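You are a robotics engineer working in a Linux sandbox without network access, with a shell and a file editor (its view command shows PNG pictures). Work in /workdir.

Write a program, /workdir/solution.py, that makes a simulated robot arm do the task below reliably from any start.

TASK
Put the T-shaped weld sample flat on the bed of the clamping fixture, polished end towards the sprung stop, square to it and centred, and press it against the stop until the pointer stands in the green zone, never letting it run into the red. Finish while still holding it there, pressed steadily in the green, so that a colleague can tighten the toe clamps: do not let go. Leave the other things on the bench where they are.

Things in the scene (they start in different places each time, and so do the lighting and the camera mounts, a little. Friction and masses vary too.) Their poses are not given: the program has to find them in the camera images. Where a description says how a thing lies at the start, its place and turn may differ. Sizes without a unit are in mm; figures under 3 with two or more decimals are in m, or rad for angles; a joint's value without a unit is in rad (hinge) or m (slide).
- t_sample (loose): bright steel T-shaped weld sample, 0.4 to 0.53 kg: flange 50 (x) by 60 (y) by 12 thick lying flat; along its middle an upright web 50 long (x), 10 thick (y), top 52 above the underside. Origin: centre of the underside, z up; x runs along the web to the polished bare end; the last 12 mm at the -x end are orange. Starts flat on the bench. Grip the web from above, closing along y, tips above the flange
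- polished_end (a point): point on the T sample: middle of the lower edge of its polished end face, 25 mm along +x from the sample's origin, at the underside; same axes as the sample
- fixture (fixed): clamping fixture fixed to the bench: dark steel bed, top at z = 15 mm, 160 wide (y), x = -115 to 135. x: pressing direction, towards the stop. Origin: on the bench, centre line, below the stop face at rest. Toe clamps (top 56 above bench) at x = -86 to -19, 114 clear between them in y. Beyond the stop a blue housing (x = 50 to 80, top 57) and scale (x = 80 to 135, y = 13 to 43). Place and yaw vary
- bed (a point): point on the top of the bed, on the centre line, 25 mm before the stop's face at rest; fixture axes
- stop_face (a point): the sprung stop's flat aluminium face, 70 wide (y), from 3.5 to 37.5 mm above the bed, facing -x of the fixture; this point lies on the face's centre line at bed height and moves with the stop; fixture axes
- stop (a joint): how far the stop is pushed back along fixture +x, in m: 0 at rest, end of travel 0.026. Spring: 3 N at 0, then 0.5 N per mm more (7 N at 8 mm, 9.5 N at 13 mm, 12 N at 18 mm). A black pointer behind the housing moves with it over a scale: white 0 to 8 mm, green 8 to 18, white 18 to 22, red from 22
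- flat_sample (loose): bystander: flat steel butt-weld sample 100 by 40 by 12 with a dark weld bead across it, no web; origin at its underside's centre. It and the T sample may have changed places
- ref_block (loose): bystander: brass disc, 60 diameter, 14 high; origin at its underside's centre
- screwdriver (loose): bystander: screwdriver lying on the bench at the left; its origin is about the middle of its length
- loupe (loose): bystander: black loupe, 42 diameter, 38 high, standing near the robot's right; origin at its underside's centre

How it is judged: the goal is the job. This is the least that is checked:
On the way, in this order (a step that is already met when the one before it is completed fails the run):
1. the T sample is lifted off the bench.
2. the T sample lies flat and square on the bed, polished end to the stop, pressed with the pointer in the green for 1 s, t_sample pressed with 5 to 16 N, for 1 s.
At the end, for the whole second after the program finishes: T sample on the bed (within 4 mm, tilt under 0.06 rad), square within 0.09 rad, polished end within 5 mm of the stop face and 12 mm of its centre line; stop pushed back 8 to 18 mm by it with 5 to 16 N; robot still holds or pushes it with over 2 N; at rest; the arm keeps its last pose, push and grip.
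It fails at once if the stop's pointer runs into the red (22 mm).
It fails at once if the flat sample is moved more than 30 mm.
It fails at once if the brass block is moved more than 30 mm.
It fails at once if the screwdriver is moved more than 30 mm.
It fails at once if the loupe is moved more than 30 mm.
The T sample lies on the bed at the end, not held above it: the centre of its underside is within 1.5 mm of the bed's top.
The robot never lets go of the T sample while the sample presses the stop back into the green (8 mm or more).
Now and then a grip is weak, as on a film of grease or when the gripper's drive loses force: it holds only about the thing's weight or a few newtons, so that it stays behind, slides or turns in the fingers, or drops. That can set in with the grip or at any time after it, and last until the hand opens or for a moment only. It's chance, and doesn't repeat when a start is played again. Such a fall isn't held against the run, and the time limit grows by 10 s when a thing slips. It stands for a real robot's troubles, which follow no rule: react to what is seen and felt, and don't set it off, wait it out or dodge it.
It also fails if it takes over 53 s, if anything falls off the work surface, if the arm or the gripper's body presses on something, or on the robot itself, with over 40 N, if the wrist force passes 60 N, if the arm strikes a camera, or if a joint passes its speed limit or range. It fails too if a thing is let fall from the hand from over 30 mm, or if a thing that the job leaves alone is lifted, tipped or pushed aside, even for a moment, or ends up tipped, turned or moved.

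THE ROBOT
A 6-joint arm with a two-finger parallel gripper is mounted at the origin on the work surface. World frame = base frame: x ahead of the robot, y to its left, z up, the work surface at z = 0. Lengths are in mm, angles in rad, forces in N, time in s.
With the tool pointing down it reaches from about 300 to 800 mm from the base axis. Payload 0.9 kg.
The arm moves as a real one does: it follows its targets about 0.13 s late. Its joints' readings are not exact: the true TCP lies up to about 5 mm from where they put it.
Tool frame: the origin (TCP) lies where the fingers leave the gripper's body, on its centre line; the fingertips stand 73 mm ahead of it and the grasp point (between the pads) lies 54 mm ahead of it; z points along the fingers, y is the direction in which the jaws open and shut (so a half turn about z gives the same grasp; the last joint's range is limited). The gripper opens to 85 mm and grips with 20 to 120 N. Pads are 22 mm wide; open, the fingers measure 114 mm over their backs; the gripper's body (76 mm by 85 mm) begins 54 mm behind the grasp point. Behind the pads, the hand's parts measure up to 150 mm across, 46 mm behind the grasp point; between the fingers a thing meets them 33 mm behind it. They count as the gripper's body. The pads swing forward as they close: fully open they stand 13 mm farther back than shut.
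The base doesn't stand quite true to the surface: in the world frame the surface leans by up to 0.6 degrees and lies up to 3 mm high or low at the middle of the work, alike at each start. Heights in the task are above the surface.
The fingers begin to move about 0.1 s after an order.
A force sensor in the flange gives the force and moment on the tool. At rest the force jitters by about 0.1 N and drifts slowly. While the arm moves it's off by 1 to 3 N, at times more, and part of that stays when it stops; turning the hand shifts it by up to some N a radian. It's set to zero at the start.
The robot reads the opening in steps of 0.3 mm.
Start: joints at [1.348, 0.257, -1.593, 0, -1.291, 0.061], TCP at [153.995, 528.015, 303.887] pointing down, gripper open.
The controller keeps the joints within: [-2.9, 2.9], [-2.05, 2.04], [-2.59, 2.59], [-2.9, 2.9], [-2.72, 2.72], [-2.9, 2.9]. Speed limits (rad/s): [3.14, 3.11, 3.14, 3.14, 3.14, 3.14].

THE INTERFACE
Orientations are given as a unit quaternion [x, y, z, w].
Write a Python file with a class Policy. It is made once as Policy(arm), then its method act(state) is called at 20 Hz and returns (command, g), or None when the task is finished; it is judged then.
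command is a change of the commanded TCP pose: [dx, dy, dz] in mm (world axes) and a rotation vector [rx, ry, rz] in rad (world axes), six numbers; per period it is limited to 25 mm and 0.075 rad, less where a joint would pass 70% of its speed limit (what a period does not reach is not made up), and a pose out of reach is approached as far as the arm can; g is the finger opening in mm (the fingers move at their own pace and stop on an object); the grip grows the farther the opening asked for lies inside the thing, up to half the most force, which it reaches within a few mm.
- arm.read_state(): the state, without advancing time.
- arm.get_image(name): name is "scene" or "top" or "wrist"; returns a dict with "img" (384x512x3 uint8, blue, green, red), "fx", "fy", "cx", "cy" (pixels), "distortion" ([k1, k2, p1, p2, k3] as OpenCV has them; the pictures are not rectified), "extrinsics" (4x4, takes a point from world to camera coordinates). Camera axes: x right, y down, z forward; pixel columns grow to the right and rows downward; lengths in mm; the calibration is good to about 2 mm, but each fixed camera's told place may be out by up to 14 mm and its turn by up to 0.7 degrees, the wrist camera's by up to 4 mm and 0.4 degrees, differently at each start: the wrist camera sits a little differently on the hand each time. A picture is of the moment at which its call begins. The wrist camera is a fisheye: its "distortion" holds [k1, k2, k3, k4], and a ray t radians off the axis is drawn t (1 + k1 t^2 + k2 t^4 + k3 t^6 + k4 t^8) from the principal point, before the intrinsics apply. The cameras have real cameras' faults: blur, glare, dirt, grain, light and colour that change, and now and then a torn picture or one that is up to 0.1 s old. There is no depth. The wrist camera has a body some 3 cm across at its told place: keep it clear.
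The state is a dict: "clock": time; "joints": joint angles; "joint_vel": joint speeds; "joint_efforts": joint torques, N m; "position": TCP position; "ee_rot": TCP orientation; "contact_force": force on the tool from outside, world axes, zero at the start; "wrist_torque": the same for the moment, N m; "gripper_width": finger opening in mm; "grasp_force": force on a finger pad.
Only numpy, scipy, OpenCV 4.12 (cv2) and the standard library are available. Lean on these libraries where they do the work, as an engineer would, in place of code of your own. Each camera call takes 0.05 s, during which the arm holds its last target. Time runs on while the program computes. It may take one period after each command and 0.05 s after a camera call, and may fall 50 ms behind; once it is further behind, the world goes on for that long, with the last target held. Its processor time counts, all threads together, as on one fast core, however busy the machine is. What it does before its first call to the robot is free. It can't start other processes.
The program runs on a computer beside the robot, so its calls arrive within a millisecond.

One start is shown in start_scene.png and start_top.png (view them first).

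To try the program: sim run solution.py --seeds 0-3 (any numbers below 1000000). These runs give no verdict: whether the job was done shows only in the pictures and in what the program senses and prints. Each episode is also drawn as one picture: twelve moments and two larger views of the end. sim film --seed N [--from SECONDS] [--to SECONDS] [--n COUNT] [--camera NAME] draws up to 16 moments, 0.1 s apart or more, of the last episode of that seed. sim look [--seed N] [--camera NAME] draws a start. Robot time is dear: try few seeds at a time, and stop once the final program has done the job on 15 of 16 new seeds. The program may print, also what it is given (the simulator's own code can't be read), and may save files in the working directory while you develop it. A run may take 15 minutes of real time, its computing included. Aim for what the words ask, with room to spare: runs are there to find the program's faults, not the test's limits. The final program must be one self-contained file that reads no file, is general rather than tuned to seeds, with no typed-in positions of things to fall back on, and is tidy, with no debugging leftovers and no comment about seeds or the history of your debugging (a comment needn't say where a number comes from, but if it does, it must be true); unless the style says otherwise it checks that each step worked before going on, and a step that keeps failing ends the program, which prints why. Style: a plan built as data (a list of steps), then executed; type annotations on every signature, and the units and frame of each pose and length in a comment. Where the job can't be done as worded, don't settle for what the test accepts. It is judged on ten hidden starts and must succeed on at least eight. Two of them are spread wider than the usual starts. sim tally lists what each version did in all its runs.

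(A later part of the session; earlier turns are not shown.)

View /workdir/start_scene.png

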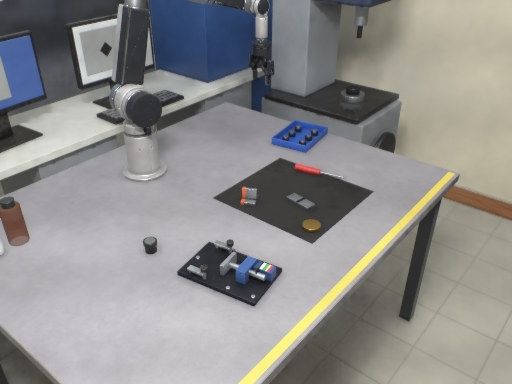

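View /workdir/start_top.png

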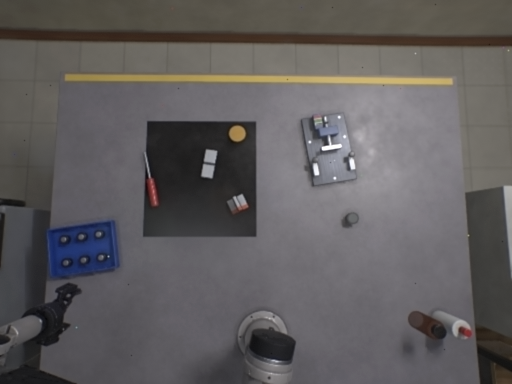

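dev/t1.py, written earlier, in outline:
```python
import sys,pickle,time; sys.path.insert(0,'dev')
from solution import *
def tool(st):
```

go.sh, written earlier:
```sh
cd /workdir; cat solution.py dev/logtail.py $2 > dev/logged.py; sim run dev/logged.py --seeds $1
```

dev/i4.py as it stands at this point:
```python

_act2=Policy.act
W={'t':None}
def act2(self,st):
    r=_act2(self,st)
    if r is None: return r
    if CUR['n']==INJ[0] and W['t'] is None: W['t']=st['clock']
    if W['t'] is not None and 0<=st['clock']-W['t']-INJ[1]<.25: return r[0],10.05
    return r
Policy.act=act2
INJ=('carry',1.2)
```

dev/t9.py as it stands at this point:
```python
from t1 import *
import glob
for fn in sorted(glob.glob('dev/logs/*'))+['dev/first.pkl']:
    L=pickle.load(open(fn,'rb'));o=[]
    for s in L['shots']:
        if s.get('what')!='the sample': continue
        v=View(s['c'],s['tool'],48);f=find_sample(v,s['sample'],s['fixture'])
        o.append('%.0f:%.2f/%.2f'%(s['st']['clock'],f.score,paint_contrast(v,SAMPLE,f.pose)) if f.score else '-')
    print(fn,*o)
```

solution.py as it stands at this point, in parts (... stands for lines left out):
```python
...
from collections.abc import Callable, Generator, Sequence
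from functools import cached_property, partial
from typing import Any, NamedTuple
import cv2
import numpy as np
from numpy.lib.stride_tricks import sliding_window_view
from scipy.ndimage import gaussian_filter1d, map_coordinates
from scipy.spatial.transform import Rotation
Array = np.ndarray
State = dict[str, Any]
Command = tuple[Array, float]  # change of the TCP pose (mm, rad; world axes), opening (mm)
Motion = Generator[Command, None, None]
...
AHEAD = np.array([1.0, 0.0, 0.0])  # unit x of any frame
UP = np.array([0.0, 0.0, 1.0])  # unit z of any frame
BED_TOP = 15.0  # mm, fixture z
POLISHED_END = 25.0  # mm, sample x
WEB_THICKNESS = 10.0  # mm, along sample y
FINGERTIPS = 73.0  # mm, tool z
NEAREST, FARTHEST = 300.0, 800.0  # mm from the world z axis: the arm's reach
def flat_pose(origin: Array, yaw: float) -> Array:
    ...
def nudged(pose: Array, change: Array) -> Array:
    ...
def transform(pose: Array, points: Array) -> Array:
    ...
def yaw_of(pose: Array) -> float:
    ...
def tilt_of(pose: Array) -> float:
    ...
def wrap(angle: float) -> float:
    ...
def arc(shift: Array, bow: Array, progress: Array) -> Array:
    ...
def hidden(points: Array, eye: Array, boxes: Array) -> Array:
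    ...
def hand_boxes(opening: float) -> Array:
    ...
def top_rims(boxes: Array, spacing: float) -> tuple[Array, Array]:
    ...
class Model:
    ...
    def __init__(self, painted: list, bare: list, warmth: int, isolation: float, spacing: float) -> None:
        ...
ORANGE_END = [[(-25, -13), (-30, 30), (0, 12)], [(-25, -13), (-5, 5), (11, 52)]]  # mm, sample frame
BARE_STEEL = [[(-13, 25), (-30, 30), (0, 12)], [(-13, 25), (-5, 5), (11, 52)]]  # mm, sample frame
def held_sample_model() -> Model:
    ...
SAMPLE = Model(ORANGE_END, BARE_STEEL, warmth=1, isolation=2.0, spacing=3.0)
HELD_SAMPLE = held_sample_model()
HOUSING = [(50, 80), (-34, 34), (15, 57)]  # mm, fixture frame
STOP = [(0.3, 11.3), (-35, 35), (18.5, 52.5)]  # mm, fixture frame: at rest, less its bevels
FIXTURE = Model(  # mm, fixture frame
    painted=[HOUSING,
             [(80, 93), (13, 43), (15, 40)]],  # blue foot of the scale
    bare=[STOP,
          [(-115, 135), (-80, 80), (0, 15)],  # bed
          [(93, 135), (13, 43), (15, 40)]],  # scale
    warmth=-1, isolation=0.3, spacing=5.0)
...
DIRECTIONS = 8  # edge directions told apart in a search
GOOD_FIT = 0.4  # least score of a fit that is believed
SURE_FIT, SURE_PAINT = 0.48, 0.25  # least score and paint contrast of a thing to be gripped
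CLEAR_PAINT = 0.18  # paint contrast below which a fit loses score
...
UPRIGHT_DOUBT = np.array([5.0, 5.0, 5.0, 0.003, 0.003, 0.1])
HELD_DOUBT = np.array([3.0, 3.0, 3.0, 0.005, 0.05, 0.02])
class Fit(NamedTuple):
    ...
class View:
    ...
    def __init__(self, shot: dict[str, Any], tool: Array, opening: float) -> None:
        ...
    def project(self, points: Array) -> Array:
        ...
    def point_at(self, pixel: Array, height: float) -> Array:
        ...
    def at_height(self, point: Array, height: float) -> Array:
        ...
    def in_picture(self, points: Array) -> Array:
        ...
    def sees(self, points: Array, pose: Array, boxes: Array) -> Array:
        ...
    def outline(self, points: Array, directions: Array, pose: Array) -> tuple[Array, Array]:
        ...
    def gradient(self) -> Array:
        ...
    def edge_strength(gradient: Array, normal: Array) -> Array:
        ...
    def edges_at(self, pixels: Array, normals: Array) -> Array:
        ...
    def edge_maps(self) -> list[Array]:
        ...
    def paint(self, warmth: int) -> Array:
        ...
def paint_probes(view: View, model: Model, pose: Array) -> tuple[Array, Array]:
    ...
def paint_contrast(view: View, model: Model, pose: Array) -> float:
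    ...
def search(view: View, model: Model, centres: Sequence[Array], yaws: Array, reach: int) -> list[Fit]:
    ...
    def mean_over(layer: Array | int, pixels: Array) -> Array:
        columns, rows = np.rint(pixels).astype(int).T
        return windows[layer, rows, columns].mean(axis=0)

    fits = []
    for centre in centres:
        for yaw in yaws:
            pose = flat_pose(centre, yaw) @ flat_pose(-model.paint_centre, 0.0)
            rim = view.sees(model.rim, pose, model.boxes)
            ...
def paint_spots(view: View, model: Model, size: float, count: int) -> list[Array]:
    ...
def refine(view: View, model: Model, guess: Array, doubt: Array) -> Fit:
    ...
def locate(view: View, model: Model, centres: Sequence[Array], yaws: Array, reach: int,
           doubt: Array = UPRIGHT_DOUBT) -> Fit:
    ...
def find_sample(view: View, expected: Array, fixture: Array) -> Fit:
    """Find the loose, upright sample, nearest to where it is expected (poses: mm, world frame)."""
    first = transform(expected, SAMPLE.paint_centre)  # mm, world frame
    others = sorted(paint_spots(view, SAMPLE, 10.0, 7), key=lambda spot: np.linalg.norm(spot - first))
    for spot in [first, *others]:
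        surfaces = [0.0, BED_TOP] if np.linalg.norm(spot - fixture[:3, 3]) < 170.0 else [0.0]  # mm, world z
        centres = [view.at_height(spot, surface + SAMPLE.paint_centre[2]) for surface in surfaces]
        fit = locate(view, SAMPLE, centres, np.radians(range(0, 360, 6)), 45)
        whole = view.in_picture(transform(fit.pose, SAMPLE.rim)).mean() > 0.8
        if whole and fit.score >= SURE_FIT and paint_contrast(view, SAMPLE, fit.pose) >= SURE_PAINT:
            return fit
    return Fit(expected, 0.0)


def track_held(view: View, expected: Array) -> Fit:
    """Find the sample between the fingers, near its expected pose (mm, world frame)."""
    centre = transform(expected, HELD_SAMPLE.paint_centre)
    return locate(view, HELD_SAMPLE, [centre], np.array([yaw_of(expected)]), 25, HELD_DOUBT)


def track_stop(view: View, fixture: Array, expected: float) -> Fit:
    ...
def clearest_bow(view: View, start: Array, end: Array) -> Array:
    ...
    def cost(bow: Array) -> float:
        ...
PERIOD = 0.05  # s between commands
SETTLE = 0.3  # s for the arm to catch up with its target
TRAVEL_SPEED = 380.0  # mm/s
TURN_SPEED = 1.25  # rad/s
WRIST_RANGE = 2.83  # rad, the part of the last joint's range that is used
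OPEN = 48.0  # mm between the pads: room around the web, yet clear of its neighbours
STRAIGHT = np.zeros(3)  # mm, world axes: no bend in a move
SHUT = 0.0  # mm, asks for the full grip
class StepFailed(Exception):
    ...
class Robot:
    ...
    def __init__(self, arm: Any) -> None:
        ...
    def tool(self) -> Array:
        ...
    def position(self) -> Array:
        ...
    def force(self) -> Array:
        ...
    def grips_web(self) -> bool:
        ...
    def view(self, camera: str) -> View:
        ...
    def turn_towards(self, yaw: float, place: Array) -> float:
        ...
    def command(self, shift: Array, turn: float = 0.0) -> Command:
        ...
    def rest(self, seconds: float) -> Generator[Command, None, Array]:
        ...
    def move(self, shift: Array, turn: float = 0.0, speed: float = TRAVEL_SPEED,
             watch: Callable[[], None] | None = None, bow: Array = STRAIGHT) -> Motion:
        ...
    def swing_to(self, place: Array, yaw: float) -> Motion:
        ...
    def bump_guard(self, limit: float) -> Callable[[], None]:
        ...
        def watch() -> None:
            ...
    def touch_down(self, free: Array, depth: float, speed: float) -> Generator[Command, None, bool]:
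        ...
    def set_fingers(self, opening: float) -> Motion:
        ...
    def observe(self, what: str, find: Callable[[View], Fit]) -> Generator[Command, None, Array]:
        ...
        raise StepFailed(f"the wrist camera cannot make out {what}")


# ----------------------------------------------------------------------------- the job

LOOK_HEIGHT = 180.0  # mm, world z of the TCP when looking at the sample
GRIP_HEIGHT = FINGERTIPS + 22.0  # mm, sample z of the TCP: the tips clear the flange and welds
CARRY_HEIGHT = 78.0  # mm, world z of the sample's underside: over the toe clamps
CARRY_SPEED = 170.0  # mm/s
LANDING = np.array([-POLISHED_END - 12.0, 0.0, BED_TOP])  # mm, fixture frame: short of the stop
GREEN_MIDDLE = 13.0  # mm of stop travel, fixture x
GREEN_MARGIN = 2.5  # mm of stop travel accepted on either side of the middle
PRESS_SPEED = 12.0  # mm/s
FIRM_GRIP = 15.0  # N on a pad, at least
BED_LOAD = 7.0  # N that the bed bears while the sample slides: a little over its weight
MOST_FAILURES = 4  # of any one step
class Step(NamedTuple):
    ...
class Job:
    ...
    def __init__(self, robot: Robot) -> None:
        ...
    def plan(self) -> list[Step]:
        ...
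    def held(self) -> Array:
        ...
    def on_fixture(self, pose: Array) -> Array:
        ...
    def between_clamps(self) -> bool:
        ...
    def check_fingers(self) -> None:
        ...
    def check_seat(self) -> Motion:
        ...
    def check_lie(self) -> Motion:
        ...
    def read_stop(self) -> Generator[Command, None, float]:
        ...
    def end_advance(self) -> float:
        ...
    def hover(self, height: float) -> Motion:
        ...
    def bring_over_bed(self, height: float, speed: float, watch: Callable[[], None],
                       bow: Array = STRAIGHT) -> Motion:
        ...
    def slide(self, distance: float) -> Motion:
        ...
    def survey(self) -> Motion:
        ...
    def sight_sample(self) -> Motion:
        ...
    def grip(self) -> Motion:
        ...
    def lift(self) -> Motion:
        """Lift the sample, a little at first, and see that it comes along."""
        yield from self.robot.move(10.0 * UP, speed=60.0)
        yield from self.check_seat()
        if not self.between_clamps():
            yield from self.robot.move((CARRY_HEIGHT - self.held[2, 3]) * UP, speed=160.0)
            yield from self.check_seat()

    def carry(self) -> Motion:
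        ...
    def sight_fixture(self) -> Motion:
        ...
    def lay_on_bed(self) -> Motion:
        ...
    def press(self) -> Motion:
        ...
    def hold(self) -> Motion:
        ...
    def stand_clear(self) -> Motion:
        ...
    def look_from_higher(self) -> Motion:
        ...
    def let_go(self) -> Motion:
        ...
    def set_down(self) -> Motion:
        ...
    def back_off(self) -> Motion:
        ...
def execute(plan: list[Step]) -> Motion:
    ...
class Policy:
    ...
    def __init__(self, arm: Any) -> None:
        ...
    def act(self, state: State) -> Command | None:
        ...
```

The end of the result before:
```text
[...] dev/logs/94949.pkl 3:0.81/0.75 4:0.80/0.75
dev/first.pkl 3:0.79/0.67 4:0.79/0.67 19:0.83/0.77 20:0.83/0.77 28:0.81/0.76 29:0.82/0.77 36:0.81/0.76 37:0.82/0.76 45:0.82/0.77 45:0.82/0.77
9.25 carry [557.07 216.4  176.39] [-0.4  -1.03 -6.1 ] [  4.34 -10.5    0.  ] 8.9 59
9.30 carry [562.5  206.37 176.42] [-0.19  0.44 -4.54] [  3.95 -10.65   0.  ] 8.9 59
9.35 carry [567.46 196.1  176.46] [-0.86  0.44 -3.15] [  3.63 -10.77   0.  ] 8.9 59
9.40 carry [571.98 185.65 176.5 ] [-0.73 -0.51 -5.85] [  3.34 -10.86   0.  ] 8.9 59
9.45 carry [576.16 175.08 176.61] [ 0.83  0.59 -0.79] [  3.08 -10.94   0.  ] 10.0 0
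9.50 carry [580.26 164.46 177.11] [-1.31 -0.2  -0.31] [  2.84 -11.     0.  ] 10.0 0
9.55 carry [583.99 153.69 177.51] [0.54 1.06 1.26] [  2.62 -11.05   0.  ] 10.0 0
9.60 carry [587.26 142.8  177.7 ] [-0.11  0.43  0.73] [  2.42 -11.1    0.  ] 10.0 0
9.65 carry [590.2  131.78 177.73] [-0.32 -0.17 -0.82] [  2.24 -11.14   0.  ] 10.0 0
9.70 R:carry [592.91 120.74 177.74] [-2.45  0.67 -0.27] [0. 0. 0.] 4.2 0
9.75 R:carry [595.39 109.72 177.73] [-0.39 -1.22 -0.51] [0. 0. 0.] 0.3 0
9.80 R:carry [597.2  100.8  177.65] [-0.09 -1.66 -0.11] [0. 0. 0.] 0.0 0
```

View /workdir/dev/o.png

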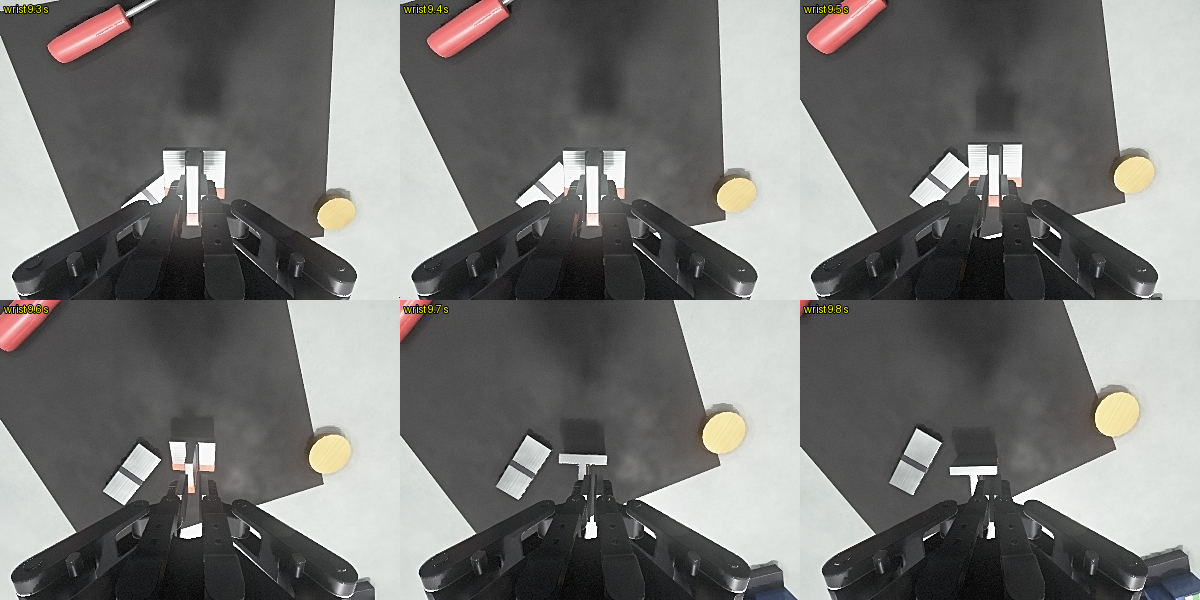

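```bash
cd /workdir; python3 - <<'E'
s=open('solution.py').read()
def rep(a,b):
    global s
    assert s.count(a)==1,(s.count(a),a); s=s.replace(a,b)
rep('''        whole = view.in_picture(transform(fit.pose, SAMPLE.rim)).mean() > 0.8
''','''        x, y, _ = transform(np.linalg.inv(fixture), fit.pose[:3, 3])  # mm, fixture frame
        if 10.0 < x < 150.0 and abs(y) < 85.0:
            continue  # the scale's red zone looks much like the orange end
        whole = view.in_picture(transform(fit.pose, SAMPLE.rim)).mean() > 0.8
''')
rep("CARRY_HEIGHT = 78.0  # mm, world z of the sample's underside: over the toe clamps","CARRY_HEIGHT = 72.0  # mm (world z) by which the sample is lifted: over the toe clamps")
rep("(CARRY_HEIGHT - self.held[2, 3])","(self.support + CARRY_HEIGHT - self.held[2, 3])")
rep("CARRY_SPEED = 170.0","CARRY_SPEED = 150.0")
open('solution.py','w').write(s)
E
python3 dev/t9.py | grep 75132; (cat dev/inj2.py; echo "INJ=('carry',1.2)") > dev/i3.py; bash dev/go.sh 16 dev/i3.py; sed -n '/- the arm$/,$p' solution.py; awk 'length>112' solution.py; wc solution.py
```

```text
dev/logs/75132.pkl 3:0.83/0.72 3:0.84/0.74 13:0.67/0.73 13:0.67/0.73 - - - - - - - - - - - - 32:0.68/0.79 33:0.69/0.79 37:0.78/0.75 37:0.78/0.75
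seed 16: ran (33.97 s, 1.27 s of it while the program computed)
  peaks (forces smoothed over 0.04 s; joint_speed as a share of its limit): {'wrist_N': 13.54, 'joint_speed': 0.27}
  printed:
    dev/logs/4367.pkl
    Step 'carry' failed: the web is not between the fingers.
    Holding the sample against the stop: 12.4 mm, 11.5 N.
    end [-14.08  -0.36  15.8 ] [-3. -9. -1.] Fz 9.7
seed 16 drawn, picture: /workdir/pics/film_15_16.png
1 run
# ----------------------------------------------------------------------------- the arm

PERIOD = 0.05  # s between commands
SETTLE = 0.3  # s for the arm to catch up with its target
TRAVEL_SPEED = 380.0  # mm/s
TURN_SPEED = 1.25  # rad/s
WRIST_RANGE = 2.83  # rad, the part of the last joint's range that is used
OPEN = 48.0  # mm between the pads: room around the web, yet clear of its neighbours
STRAIGHT = np.zeros(3)  # mm, world axes: no bend in a move
SHUT = 0.0  # mm, asks for the full grip


class StepFailed(Exception):
    """A step did not have the effect it should."""


class Robot:
    """Moves and senses with the tool pointing down. Each motion yields one command a period."""

    def __init__(self, arm: Any) -> None:
        self.arm = arm
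        self.state: State = arm.read_state()
        self.opening = float(self.state["gripper_width"])  # mm, as commanded

    @property
    def tool(self) -> Array:
        """Pose of the TCP (mm, world frame)."""
        pose = flat_pose(self.state["position"], 0.0)
        pose[:3, :3] = Rotation.from_quat(self.state["ee_rot"]).as_matrix()
        return pose

    @property
    def position(self) -> Array:
        """Position of the TCP (mm, world frame)."""
        return np.array(self.state["position"])

    @property
    def force(self) -> Array:
        """Force on the tool, with the sensor's offset (N, world axes)."""
        return np.array(self.state["contact_force"])

    @property
    def grips_web(self) -> bool:
        """Whether the shut fingers stand a web's thickness apart."""
        return self.opening == SHUT and abs(self.state["gripper_width"] - WEB_THICKNESS) < 3.5

    def view(self, camera: str) -> View:
        """A new picture from the named camera."""
        return View(self.arm.get_image(camera), self.tool, self.state["gripper_width"])

    def turn_towards(self, yaw: float, place: Array) -> float:
        """The turn (rad) nearest to `yaw` that the last joint allows at `place` (mm; world frame)."""
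        swing = wrap(np.arctan2(place[1], place[0]) - np.arctan2(self.position[1], self.position[0]))
        unturned = self.state["joints"][5] + swing
        wanted = wrap(unturned - (yaw - yaw_of(self.tool)))
        return float(unturned - np.clip(wanted, -WRIST_RANGE, WRIST_RANGE))

    def command(self, shift: Array, turn: float = 0.0) -> Command:
        """One period's shift (mm, world axes) and turn (rad, about world z)."""
        return np.concatenate([shift, turn * UP]), self.opening

    def rest(self, seconds: float) -> Generator[Command, None, Array]:
        """Stand still; returns the mean force meanwhile (N, world axes)."""
        forces = []
        for _ in range(round(seconds / PERIOD)):
            yield self.command(np.zeros(3))
            forces.append(self.force)
        return np.mean(forces, axis=0)

    def move(self, shift: Array, turn: float = 0.0, speed: float = TRAVEL_SPEED,
             watch: Callable[[], None] | None = None, bow: Array = STRAIGHT) -> Motion:
        """Shift (mm, world axes; `speed` in mm/s) and turn (rad) smoothly, then settle.

        `watch` is called every period and may raise StepFailed; for `bow` see `arc`.
        """
        way = arc(shift, bow, np.linspace(0, 1, 50))  # mm, world axes
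        covered = np.append(0.0, np.cumsum(np.linalg.norm(np.diff(way, axis=0), axis=1)))  # mm along it
        periods = int(max(covered[-1] / speed, abs(turn) / TURN_SPEED) / PERIOD) + 1
        profile = np.convolve(np.ones(periods), np.hanning(min(periods, 6) + 6)[1:-1])
        shares = np.append(profile / profile.sum(), np.zeros(round(SETTLE / PERIOD)))
        targets = np.column_stack([np.interp(np.cumsum(shares) * covered[-1], covered, axis) for axis in way.T])
        for step, share in zip(np.diff(targets, axis=0, prepend=0.0), shares):
            yield self.command(step, share * turn)
            if watch:
                watch()

    def swing_to(self, place: Array, yaw: float) -> Motion:
        """Take the TCP around the base to `place` (mm), as near `yaw` (rad) as it can (world frame)."""
        middle = (self.position + place) * [0.5, 0.5, 0.0]  # mm, world frame
        radius = (np.hypot(*self.position[:2]) + np.hypot(*place[:2])) / 2  # mm from the world z axis
        yield from self.move(place - self.position, self.turn_towards(yaw, place),
                             bow=middle * (radius / np.linalg.norm(middle) - 1))

    def bump_guard(self, limit: float) -> Callable[[], None]:
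        """A watch that fails once the force has changed by `limit` (N) from now."""
        before = self.force

        def watch() -> None:
            if np.linalg.norm(self.force - before) > limit:
                raise StepFailed("the hand met something in its way")
        return watch

    def touch_down(self, free: Array, depth: float, speed: float) -> Generator[Command, None, bool]:
        """Sink up to `depth` (mm, world z) at `speed` (mm/s); returns whether a support was felt.

        `free` is the force reading without support (N, world axes).
        """
        for _ in range(int(depth / (speed * PERIOD))):
            yield self.command(-speed * PERIOD * UP)
            if self.force[2] - free[2] > 3.5:
                yield from self.rest(0.15)
                if (yield from self.rest(0.15))[2] - free[2] > 3.0:
                    return True
        return False

    def set_fingers(self, opening: float) -> Motion:
        """Order an opening (mm) and wait until the fingers have stopped."""
        self.opening = opening
        yield from self.rest(0.25)
        for _ in range(15):
            before = self.state["gripper_width"]
            yield from self.rest(0.15)
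            if abs(self.state["gripper_width"] - before) < 0.4:
                return

    def observe(self, what: str, find: Callable[[View], Fit]) -> Generator[Command, None, Array]:
        """A pose (mm, world frame) on which two of the wrist camera's pictures agree."""
        poses: list[Array] = []
        for taken in range(6):
            if taken >= 3 and not poses:
                break
            fit = find(self.view("wrist"))
            yield self.command(np.zeros(3))
            if fit.score < GOOD_FIT:
                continue
            for pose in poses:
                difference = np.linalg.inv(pose) @ fit.pose
                shift, turn = difference[:3, 3], Rotation.from_matrix(difference[:3, :3]).as_rotvec()
                if np.linalg.norm(shift) < 2.0 and np.linalg.norm(turn) < 0.03:
                    return nudged(pose, np.concatenate([shift, turn]) / 2)
            poses.append(fit.pose)
        raise StepFailed(f"the wrist camera cannot make out {what}")


# ----------------------------------------------------------------------------- the job

LOOK_HEIGHT = 180.0  # mm, world z of the TCP when looking at the sample
GRIP_HEIGHT = FINGERTIPS + 22.0  # mm, sample z of the TCP: the tips clear the flange and welds
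CARRY_HEIGHT = 72.0  # mm (world z) by which the sample is lifted: over the toe clamps
CARRY_SPEED = 150.0  # mm/s
LANDING = np.array([-POLISHED_END - 12.0, 0.0, BED_TOP])  # mm, fixture frame: short of the stop
GREEN_MIDDLE = 13.0  # mm of stop travel, fixture x
GREEN_MARGIN = 2.5  # mm of stop travel accepted on either side of the middle
PRESS_SPEED = 12.0  # mm/s
FIRM_GRIP = 15.0  # N on a pad, at least
BED_LOAD = 7.0  # N that the bed bears while the sample slides: a little over its weight
MOST_FAILURES = 4  # of any one step


class Step(NamedTuple):
    """One entry of the plan."""
    name: str
    action: Callable[[], Motion]  # does the step and checks it; raises StepFailed
    recovery: Callable[[], Motion]  # run after a failure
    resume: str  # the step to go on from after the recovery


class Job:
    """The steps of the task, and what is known of the scene."""

    def __init__(self, robot: Robot) -> None:
        self.robot = robot
        self.start = robot.tool  # pose of the TCP out of the top camera's way: mm, world frame
        self.overview: View | None = None  # the top camera's picture; set by the survey
        self.fixture = np.eye(4)  # pose: mm, world frame; set by the survey
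        self.fixture_measured = False  # whether the wrist camera has refined that pose
        self.sample = np.eye(4)  # pose when last seen: mm, world frame; set by the survey
        self.seat = np.eye(4)  # pose of the gripped sample: mm, tool frame; set by the grip
        self.support = 0.0  # mm, world z of the surface below the gripped sample
        self.free_force = np.zeros(3)  # N, world axes: reading with the sample just above the bed

    def plan(self) -> list[Step]:
        """The task as a list of steps."""
        return [
            Step("survey", self.survey, self.stand_clear, "survey"),
            Step("sight sample", self.sight_sample, self.stand_clear, "survey"),
            Step("grip", self.grip, self.let_go, "sight sample"),
            Step("lift", self.lift, self.set_down, "sight sample"),
            Step("carry", self.carry, self.set_down, "sight sample"),
            Step("sight fixture", self.sight_fixture, self.look_from_higher, "sight fixture"),
            Step("lay on bed", self.lay_on_bed, self.set_down, "sight sample"),
            Step("press", self.press, self.back_off, "sight sample"),
            Step("hold", self.hold, self.back_off, "sight sample"),
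        ]

    # What is known, and checks of it

    @property
    def held(self) -> Array:
        """Pose of the gripped sample (mm, world frame), if it has not slipped."""
        return self.robot.tool @ self.seat

    def on_fixture(self, pose: Array) -> Array:
        """A pose (mm) taken from the world frame to the fixture frame."""
        return np.linalg.inv(self.fixture) @ pose

    def between_clamps(self) -> bool:
        """Whether the gripped sample is already near its landing place and roughly square."""
        pose = self.on_fixture(self.held)
        return bool(self.fixture_measured and np.linalg.norm(pose[:2, 3] - LANDING[:2]) < 18.0
                    and abs(yaw_of(pose)) < 0.2)

    def check_fingers(self) -> None:
        """Fail unless the web is between the fingers."""
        if not self.robot.grips_web:
            raise StepFailed("the web is not between the fingers")

    def check_seat(self) -> Motion:
        """Fail unless the sample still sits in the fingers as it was gripped."""
        self.check_fingers()
        self.sample = yield from self.robot.observe(
            "the sample in its seat", lambda view: track_held(view, self.held))
        slip = np.linalg.inv(self.held) @ self.sample  # mm, sample frame
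        distance = np.linalg.norm(slip[:3, 3])
        if distance > 4.0 or tilt_of(slip) > 0.07:
            raise StepFailed(f"the sample slipped by {distance:.1f} mm and {tilt_of(slip):.2f} rad")
        if self.robot.state["grasp_force"] < FIRM_GRIP:
            raise StepFailed("the grip has lost its force")

    def check_lie(self) -> Motion:
        """Fail unless the gripped sample rests on the bed, flat, square and centred."""
        yield from self.check_seat()
        pose = self.on_fixture(self.sample)  # mm, fixture frame
        if tilt_of(pose) > 0.045 or abs(yaw_of(pose)) > 0.05 or abs(pose[1, 3]) > 6.0:
            raise StepFailed("the sample does not lie flat, square and centred")
        if self.robot.force[2] - self.free_force[2] < 2.0:
            raise StepFailed("the bed does not bear the sample")

    def read_stop(self) -> Generator[Command, None, float]:
        """The stop's travel (mm, fixture x) as the wrist camera sees it."""
        expected = max(self.end_advance(), 0.0)
        pose = yield from self.robot.observe("the stop", lambda view: track_stop(view, self.fixture, expected))
        return float(self.on_fixture(pose)[0, 3])

    def end_advance(self) -> float:
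        """Where the polished end is if the sample has not slipped (mm, fixture x)."""
        return float(self.on_fixture(self.held)[0, 3]) + POLISHED_END

    # Motions that several steps share

    def hover(self, height: float) -> Motion:
        """Bring the TCP over the sample at `height` (mm, world z), jaws across its web.

        Where the last joint's range leaves the jaws askew, shutting them swivels the sample.
        """
        yield from self.robot.swing_to(np.append(self.sample[:2, 3], height), yaw_of(self.sample))

    def bring_over_bed(self, height: float, speed: float, watch: Callable[[], None],
                       bow: Array = STRAIGHT) -> Motion:
        """Square the sample over its landing place, at `height` (mm, world z) and `speed` (mm/s)."""
        place = np.append(transform(self.fixture, LANDING)[:2], height)  # mm, world frame
        yaw = yaw_of(self.robot.tool) + yaw_of(self.fixture) - yaw_of(self.held)
        turn = self.robot.turn_towards(yaw, place)
        goal = transform(flat_pose(place, turn), self.robot.position - self.held[:3, 3])
        yield from self.robot.move(goal - self.robot.position, turn, speed, watch, bow)

    def slide(self, distance: float) -> Motion:
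        """Slide the sample `distance` (mm, fixture x), keeping it lightly on the bed."""
        forward = self.fixture[:3, 0]
        periods = int(abs(distance) / (PRESS_SPEED * PERIOD)) + 1
        for advance in [distance / periods] * periods + [0.0] * round(SETTLE / PERIOD):
            load = self.robot.force - self.free_force
            if advance > 0 and -load @ forward > 25.0:
                raise StepFailed("the sample meets more force than the spring gives")
            rise = np.clip(0.012 * (load[2] - BED_LOAD), -0.05, 0.1)  # mm, world z
            yield self.robot.command(advance * forward + rise * UP)

    # Steps

    def survey(self) -> Motion:
        """Find the sample and the fixture roughly, from above."""
        view = self.overview = self.robot.view("top")
        samples = search(view, SAMPLE, paint_spots(view, SAMPLE, 2.0, 10), np.radians(range(0, 360, 15)), 5)
        if not samples or samples[0].score < 0.08:
            raise StepFailed("the top camera does not show the sample")
        self.sample = samples[0].pose
        if not self.fixture_measured:
            fit = locate(view, FIXTURE, paint_spots(view, FIXTURE, 4.0, 6), np.radians(range(0, 360, 4)), 6)
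            if fit.score < 0.28:
                raise StepFailed("the top camera does not show the fixture")
            self.fixture = flat_pose(view.at_height(fit.pose[:3, 3], 0.0), yaw_of(fit.pose))
        yield from self.robot.rest(PERIOD)

    def sight_sample(self) -> Motion:
        """Measure the sample's pose from straight above it."""
        self.robot.opening = OPEN
        for _ in range(3):
            yield from self.hover(LOOK_HEIGHT)
            guess = self.sample
            find = partial(find_sample, expected=guess, fixture=self.fixture)
            try:
                self.sample = yield from self.robot.observe("the sample", find)
            except StepFailed:
                yield from self.robot.move(100.0 * UP)  # for a wider view
                self.sample = yield from self.robot.observe("the sample", find)
            error = np.linalg.inv(guess) @ self.sample  # mm, sample frame
            if np.linalg.norm(error[:2, 3]) < 35.0 and abs(yaw_of(error)) < 0.5:
                return
        raise StepFailed("the sample shows in a different place at each look")

    def grip(self) -> Motion:
        """Grip the web from above, the wrist camera over the polished end."""
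        robot = self.robot
        yield from self.hover(self.sample[2, 3] + GRIP_HEIGHT + 40.0)
        yield from robot.move(-40.0 * UP, speed=40.0, watch=robot.bump_guard(8.0))
        yield from robot.set_fingers(SHUT)
        self.check_fingers()
        centred = flat_pose(np.append(robot.position[:2], self.sample[2, 3]), yaw_of(robot.tool))
        self.sample = yield from robot.observe("the sample in the fingers", lambda view: track_held(view, centred))
        self.seat = np.linalg.inv(robot.tool) @ self.sample
        self.support = self.sample[2, 3]

    def lift(self) -> Motion:
        """Lift the sample, a little at first, and see that it comes along."""
        yield from self.robot.move(10.0 * UP, speed=60.0)
        yield from self.check_seat()
        if not self.between_clamps():
            yield from self.robot.move((self.support + CARRY_HEIGHT - self.held[2, 3]) * UP, speed=160.0)
            yield from self.check_seat()

    def carry(self) -> Motion:
        """Carry the sample to above the bed, over bare bench as far as possible."""
        if not self.between_clamps():
            bow = clearest_bow(self.overview, self.held[:3, 3], transform(self.fixture, LANDING))
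            yield from self.bring_over_bed(self.held[2, 3], CARRY_SPEED, self.check_fingers, bow)

    def sight_fixture(self) -> Motion:
        """Measure the fixture's pose from above it."""
        if self.fixture_measured:
            return
        centres = [transform(self.fixture, FIXTURE.paint_centre) + dz * UP for dz in (-6.0, 0.0, 6.0)]
        yaws = yaw_of(self.fixture) + np.linspace(-0.14, 0.14, 13)
        pose = yield from self.robot.observe("the fixture", lambda view: locate(view, FIXTURE, centres, yaws, 60))
        self.fixture, self.fixture_measured = flat_pose(pose[:3, 3], yaw_of(pose)), True

    def lay_on_bed(self) -> Motion:
        """Lower the sample between the toe clamps until the bed bears it."""
        robot = self.robot
        self.support = self.fixture[2, 3] + BED_TOP
        yield from self.bring_over_bed(self.held[2, 3], 150.0, self.check_fingers)
        yield from self.check_seat()
        yield from self.bring_over_bed(self.support + 6.0, 70.0, robot.bump_guard(10.0))
        yield from self.check_seat()
        self.free_force = yield from robot.rest(0.15)
        if not (yield from robot.touch_down(self.free_force, 14.0, 5.0)):
            raise StepFailed("the bed was not felt under the sample")
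        yield from self.check_lie()

    def press(self) -> Motion:
        """Press the stop back to the middle of the green, measuring its travel on the way."""
        at_rest = yield from self.read_stop()
        if abs(at_rest) > 4.0:
            raise StepFailed("the stop does not show at its place of rest")
        self.fixture = self.fixture @ flat_pose(at_rest * AHEAD, 0.0)
        yield from self.slide(GREEN_MIDDLE - self.end_advance())
        for _ in range(3):
            yield from self.check_seat()
            travel = yield from self.read_stop()
            if abs(travel - self.end_advance()) > 5.0:
                raise StepFailed(f"the stop, at {travel:.1f} mm, has not moved with the hand")
            if abs(travel - GREEN_MIDDLE) < 1.0:
                return
            yield from self.slide(GREEN_MIDDLE - travel)
        raise StepFailed("the stop does not settle in the middle of the green")

    def hold(self) -> Motion:
        """Hold still, then confirm that the sample is flat, square, centred and pressed."""
        yield from self.robot.rest(1.0)
        yield from self.check_lie()
        travel = yield from self.read_stop()
        push = (self.free_force - (yield from self.robot.rest(0.1))) @ self.fixture[:3, 0]
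        if abs(travel - GREEN_MIDDLE) > GREEN_MARGIN or push < 4.0:
            raise StepFailed(f"the stop stands at {travel:.1f} mm, pushed with {push:.1f} N")
        print(f"Holding the sample against the stop: {travel:.1f} mm, {push:.1f} N.")

    # Recoveries

    def stand_clear(self) -> Motion:
        """Go back to where the arm started, out of the top camera's way."""
        yield from self.robot.swing_to(self.start[:3, 3], yaw_of(self.start))

    def look_from_higher(self) -> Motion:
        """Give the wrist camera a wider view, with the glare elsewhere."""
        yield from self.robot.move(25.0 * UP, speed=150.0)

    def let_go(self) -> Motion:
        """Open the fingers around the resting sample and rise clear of it."""
        robot = self.robot
        yield from robot.set_fingers(OPEN)
        yield from robot.move((LOOK_HEIGHT - robot.position[2]) * UP, speed=200.0)
        self.sample = flat_pose(robot.position - LOOK_HEIGHT * UP, yaw_of(robot.tool))

    def set_down(self) -> Motion:
        """Put down a sample that is still in the fingers, to grip it anew."""
        robot = self.robot
        yield from robot.rest(SETTLE)
        if robot.state["gripper_width"] > WEB_THICKNESS / 3:
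            yield from robot.touch_down(robot.force, self.held[2, 3] - self.support, 20.0)
        yield from self.let_go()

    def back_off(self) -> Motion:
        """Let the stop return to rest, and only then let go."""
        yield from self.slide(LANDING[0] + POLISHED_END - self.end_advance())
        if (yield from self.read_stop()) > 6.0:
            raise StepFailed("the sample still presses the stop back")
        yield from self.let_go()


def execute(plan: list[Step]) -> Motion:
    """Run the steps in order, recovering from failures until one step has failed too often."""
    names = [step.name for step in plan]
    failures = dict.fromkeys(names, 0)
    index = 0
    while index < len(plan):
        step = plan[index]
        try:
            yield from step.action()
            index += 1
            continue
        except StepFailed as failure:
            print(f"Step '{step.name}' failed: {failure}.")
        failures[step.name] += 1
        if failures[step.name] == MOST_FAILURES:
            print(f"Giving up: '{step.name}' has failed {MOST_FAILURES} times.")
            return
        try:
            yield from step.recovery()
        except StepFailed as failure:
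            print(f"Giving up: no recovery from '{step.name}', as {failure}.")
            return
        index = names.index(step.resume)


class Policy:
    """Hands the plan's commands to the controller, one each period."""

    def __init__(self, arm: Any) -> None:
        cv2.setNumThreads(1)
        self.robot = Robot(arm)
        self.commands = execute(Job(self.robot).plan())

    def act(self, state: State) -> Command | None:
        """The next command, or None once the plan has ended."""
        self.robot.state = state
        return next(self.commands, None)
    maps = np.pad(np.stack([*view.edge_maps, view.paint(model.warmth)]), [(0, 0), (reach, reach), (reach, reach)])
        self.sample = yield from robot.observe("the sample in the fingers", lambda view: track_held(view, centred))
        pose = yield from self.robot.observe("the fixture", lambda view: locate(view, FIXTURE, centres, yaws, 60))
  881  5441 44314 solution.py
```

```bash
cd /workdir; python3 - <<'E'
s=open('solution.py').read()
def rep(a,b):
    global s
    assert s.count(a)==1,(s.count(a),a); s=s.replace(a,b)
rep("self.support + 6.0, 70.0,","self.support + 6.0, 50.0,")
rep('robot.observe("the sample in the fingers", ','robot.observe(\n            "the sample in the fingers", ')
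rep('robot.observe("the fixture", ','robot.observe(\n            "the fixture", ')
rep("    maps = np.pad(np.stack([*view.edge_maps, view.paint(model.warmth)]), [(0, 0), (reach, reach), (reach, reach)])","    maps = np.stack([np.pad(layer, reach) for layer in [*view.edge_maps, view.paint(model.warmth)]])")
rep("STRAIGHT = np.zeros(3)  # mm, world axes: no bend in a move\nSHUT = 0.0  # mm, asks for the full grip\n","SHUT = 0.0  # mm between the pads: asks for the full grip\nSTRAIGHT = np.zeros(3)  # mm, world axes: no bend in a move\n")
rep("expected = max(self.end_advance(), 0.0)\n","expected = max(self.end_advance(), 0.0)  # mm, fixture x\n")
rep("guess = self.sample\n","guess = self.sample  # mm, world frame\n")
rep("        centred = flat_pose(","        # The pose (mm, world frame) into which the jaws should have brought the sample.\n        centred = flat_pose(")
rep("        centres = [transform(self.fixture","        # Guesses around the top camera's find: mm and rad, world frame.\n        centres = [transform(self.fixture")
rep("at_rest = yield from self.read_stop()\n","at_rest = yield from self.read_stop()  # mm, fixture x\n")
s=s.replace("travel = yield from self.read_stop()\n","travel = yield from self.read_stop()  # mm, fixture x\n")
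rep("HELD_SAMPLE.paint_centre)\n","HELD_SAMPLE.paint_centre)  # mm, world frame\n")
rep("flat_pose(-model.paint_centre, 0.0)\n","flat_pose(-model.paint_centre, 0.0)  # mm, world frame\n")
open('solution.py','w').write(s)
E
sim run solution.py --seeds 1000-1007
```

```text
seed 1000: ran (25.87 s, 0.92 s of it while the program computed)
  peaks (forces smoothed over 0.04 s; joint_speed as a share of its limit): {'wrist_N': 15.2, 'joint_speed': 0.37}
  printed:
    Holding the sample against the stop: 12.1 mm, 10.6 N.
seed 1001: ran (25.36 s, 1.01 s of it while the program computed)
  peaks (forces smoothed over 0.04 s; joint_speed as a share of its limit): {'wrist_N': 15.26, 'joint_speed': 0.24}
  printed:
    Holding the sample against the stop: 12.4 mm, 11.4 N.
seed 1002: ran (25.03 s, 1.08 s of it while the program computed)
  peaks (forces smoothed over 0.04 s; joint_speed as a share of its limit): {'wrist_N': 13.75, 'joint_speed': 0.23}
  printed:
    Holding the sample against the stop: 12.2 mm, 9.5 N.
seed 1003: ran (24.36 s, 1.06 s of it while the program computed)
  peaks (forces smoothed over 0.04 s; joint_speed as a share of its limit): {'wrist_N': 15.09, 'joint_speed': 0.21}
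  printed:
    Holding the sample against the stop: 12.2 mm, 10.6 N.
seed 1004: ran (24.27 s, 1.27 s of it while the program computed)
  peaks (forces smoothed over 0.04 s; joint_speed as a share of its limit): {'wrist_N': 13.78, 'joint_speed': 0.45}
  printed:
    Holding the sample against the stop: 12.1 mm, 11.2 N.
seed 1005: ran (25.57 s, 1.32 s of it while the program computed)
  peaks (forces smoothed over 0.04 s; joint_speed as a share of its limit): {'wrist_N': 16.44, 'joint_speed': 0.22}
  printed:
    Holding the sample against the stop: 12.6 mm, 11.0 N.
seed 1006: ran (35.09 s, 1.29 s of it while the program computed)
  peaks (forces smoothed over 0.04 s; joint_speed as a share of its limit): {'wrist_N': 14.79, 'joint_speed': 0.26}
  printed:
    Step 'lay on bed' failed: the sample slipped by 1.4 mm and 0.08 rad.
    Holding the sample against the stop: 12.1 mm, 10.4 N.
seed 1007: ran (24.01 s, 1.06 s of it while the program computed)
  peaks (forces smoothed over 0.04 s; joint_speed as a share of its limit): {'wrist_N': 13.4, 'joint_speed': 0.49}
  printed:
    Holding the sample against the stop: 12.0 mm, 11.0 N.
seed 1000 drawn, picture: /workdir/pics/film_23_1000.png
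seed 1001 drawn, picture: /workdir/pics/film_23_1001.png
seed 1002 drawn, picture: /workdir/pics/film_23_1002.png
seed 1003 drawn, picture: /workdir/pics/film_23_1003.png
seed 1004 drawn, picture: /workdir/pics/film_23_1004.png
seed 1005 drawn, picture: /workdir/pics/film_23_1005.png
seed 1006 drawn, picture: /workdir/pics/film_23_1006.png
seed 1007 drawn, picture: /workdir/pics/film_23_1007.png
8 run
```

```bash
cd /workdir; python3 -c "
import cv2,numpy as np
im=[cv2.resize(cv2.imread(f'pics/film_23_{i}.png')[675:],None,fx=.8,fy=.8,interpolation=cv2.INTER_AREA) for i in range(1000,1008)]
cv2.imwrite('dev/m.png',np.vstack([np.hstack(im[i:i+2]) for i in range(0,8,2)]))"; cp $(sim film --seed 1006 --from 6 --to 20 --n 16 --camera wrist | grep -o '/workdir.*png') dev/o.png
```

View /workdir/dev/m.png

View /workdir/dev/o.png

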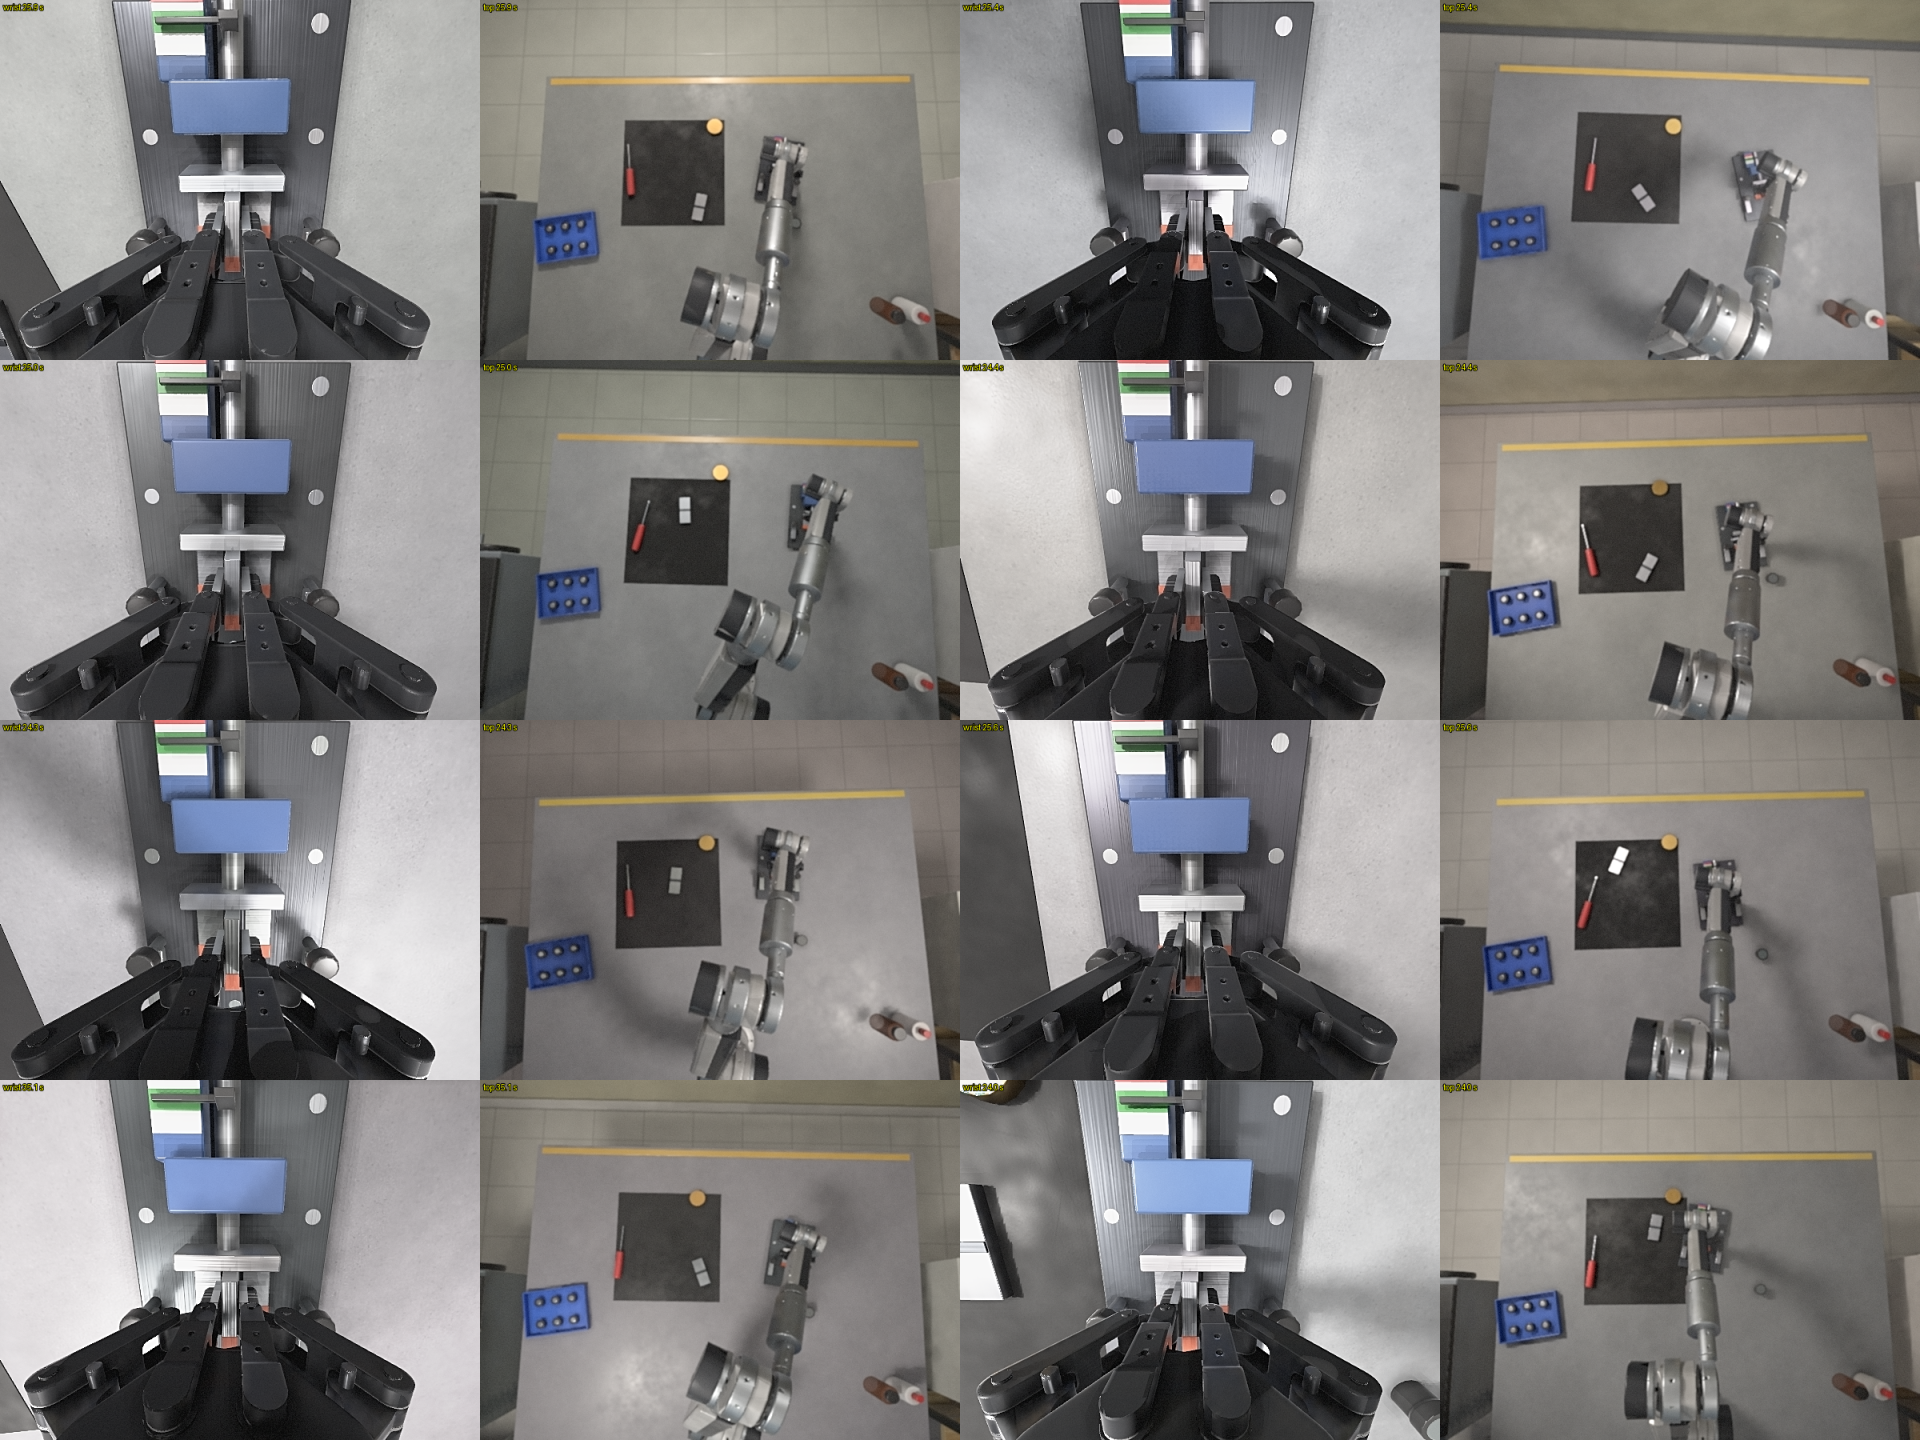

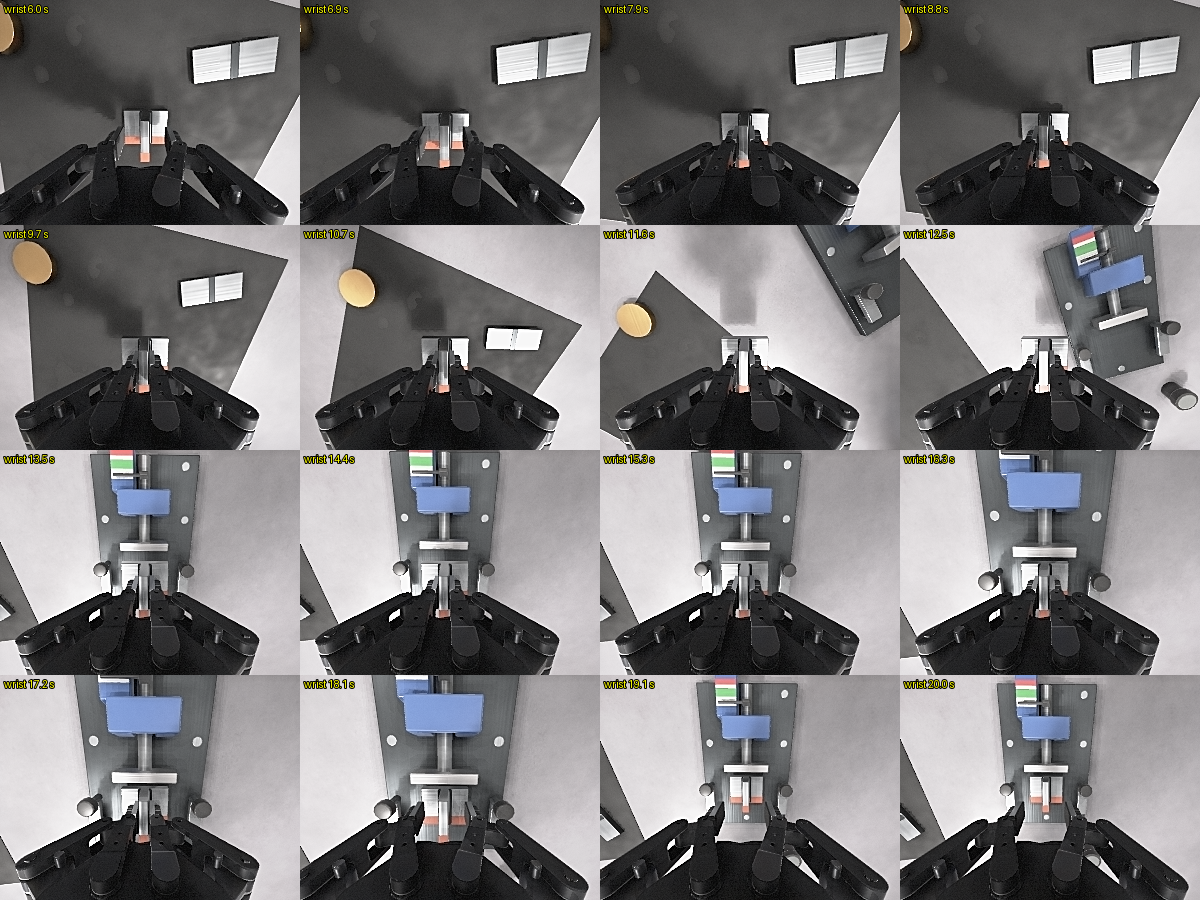

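```bash
cd /workdir; for s in $(seq 13 60) 1006 1007; do f=$(sim look --seed $s --camera wrist | sed 's/picture: //'); cp $f dev/looks/wrist_$s.png; done; cat > dev/t10.py <<'E'
from t1 import *
import glob
for fn in sorted(glob.glob('dev/logs/*')):
    s=pickle.load(open(fn,'rb'))['shots'][1];M=np.linalg.inv(s['c']['extrinsics']@s['tool']);print(fn,M[:3,3],M[:3,2])
R=[]
for s in [*range(1,61),1006,1007]:
    g=cv2.imread(f'dev/looks/wrist_{s}.png',0).astype(float);g=cv2.GaussianBlur(g,(0,0),1)
    c=g[300:,250:262].mean(1);palm=300+np.argmin(np.diff(c))
    d=np.diff(np.log(g[215:290,110:170]+10),axis=0);tip=215+np.argmin(cv2.blur(d,(9,1)).min(1));R.append((palm-tip,s,palm,tip))
print(np.array(sorted(R)).tolist())
E
python3 dev/t10.py
```

```text
dev/logs/1872.pkl [ 69.74   4.96 -69.65] [-0.27  0.    0.96]
dev/logs/4367.pkl [ 69.74   4.95 -69.65] [-0.27  0.    0.96]
dev/logs/63554.pkl [ 69.74   4.96 -69.66] [-0.27  0.    0.96]
dev/logs/72719.pkl [ 69.74   4.96 -69.65] [-0.27  0.    0.96]
dev/logs/73390.pkl [ 69.74   4.97 -69.65] [-0.27  0.    0.96]
dev/logs/73646.pkl [ 69.74   4.96 -69.65] [-0.27  0.    0.96]
dev/logs/75132.pkl [ 69.74   4.96 -69.65] [-0.27  0.    0.96]
dev/logs/79046.pkl [ 69.74   4.96 -69.66] [-0.27  0.    0.96]
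dev/logs/94949.pkl [ 69.74   4.97 -69.65] [-0.27  0.    0.96]
[[40, 51, 327, 287], [47, 37, 334, 287], [52, 5, 326, 274], [54, 9, 341, 287], [54, 27, 335, 281], [56, 50, 339, 283], [69, 35, 338, 269], [74, 47, 326, 252], [75, 40, 330, 255], [78, 59, 331, 253], [79, 1007, 327, 248], [82, 3, 340, 258], [83, 34, 344, 261], [84, 26, 347, 263], [84, 29, 348, 264], [85, 23, 347, 262], [87, 1006, 323, 236], [88, 4, 328, 240], [88, 24, 324, 236], [89, 48, 324, 235], [90, 10, 337, 247], [90, 28, 328, 238], [90, 54, 331, 241], [91, 33, 326, 235], [91, 52, 337, 246], [91, 53, 331, 240], [91, 56, 328, 237], [92, 36, 334, 242], [92, 58, 331, 239], [92, 60, 329, 237], [93, 1, 341, 248], [93, 7, 338, 245], [93, 22, 339, 246], [93, 30, 340, 247], [93, 42, 338, 245], [93, 43, 331, 238], [93, 46, 332, 239], [94, 11, 343, 249], [94, 15, 338, 244], [94, 19, 339, 245], [94, 21, 336, 242], [94, 25, 342, 248], [94, 39, 334, 240], [94, 45, 340, 246], [94, 49, 334, 240], [94, 55, 336, 242], [95, 8, 341, 246], [95, 17, 336, 241], [95, 20, 340, 245], [95, 31, 334, 239], [95, 41, 337, 242], [95, 44, 342, 247], [95, 57, 337, 242], [96, 2, 344, 248], [96, 12, 339, 243], [96, 14, 344, 248], [96, 32, 340, 244], [97, 16, 347, 250], [97, 38, 345, 248], [98, 6, 345, 247], [98, 13, 343, 245], [100, 18, 350, 250]]
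```

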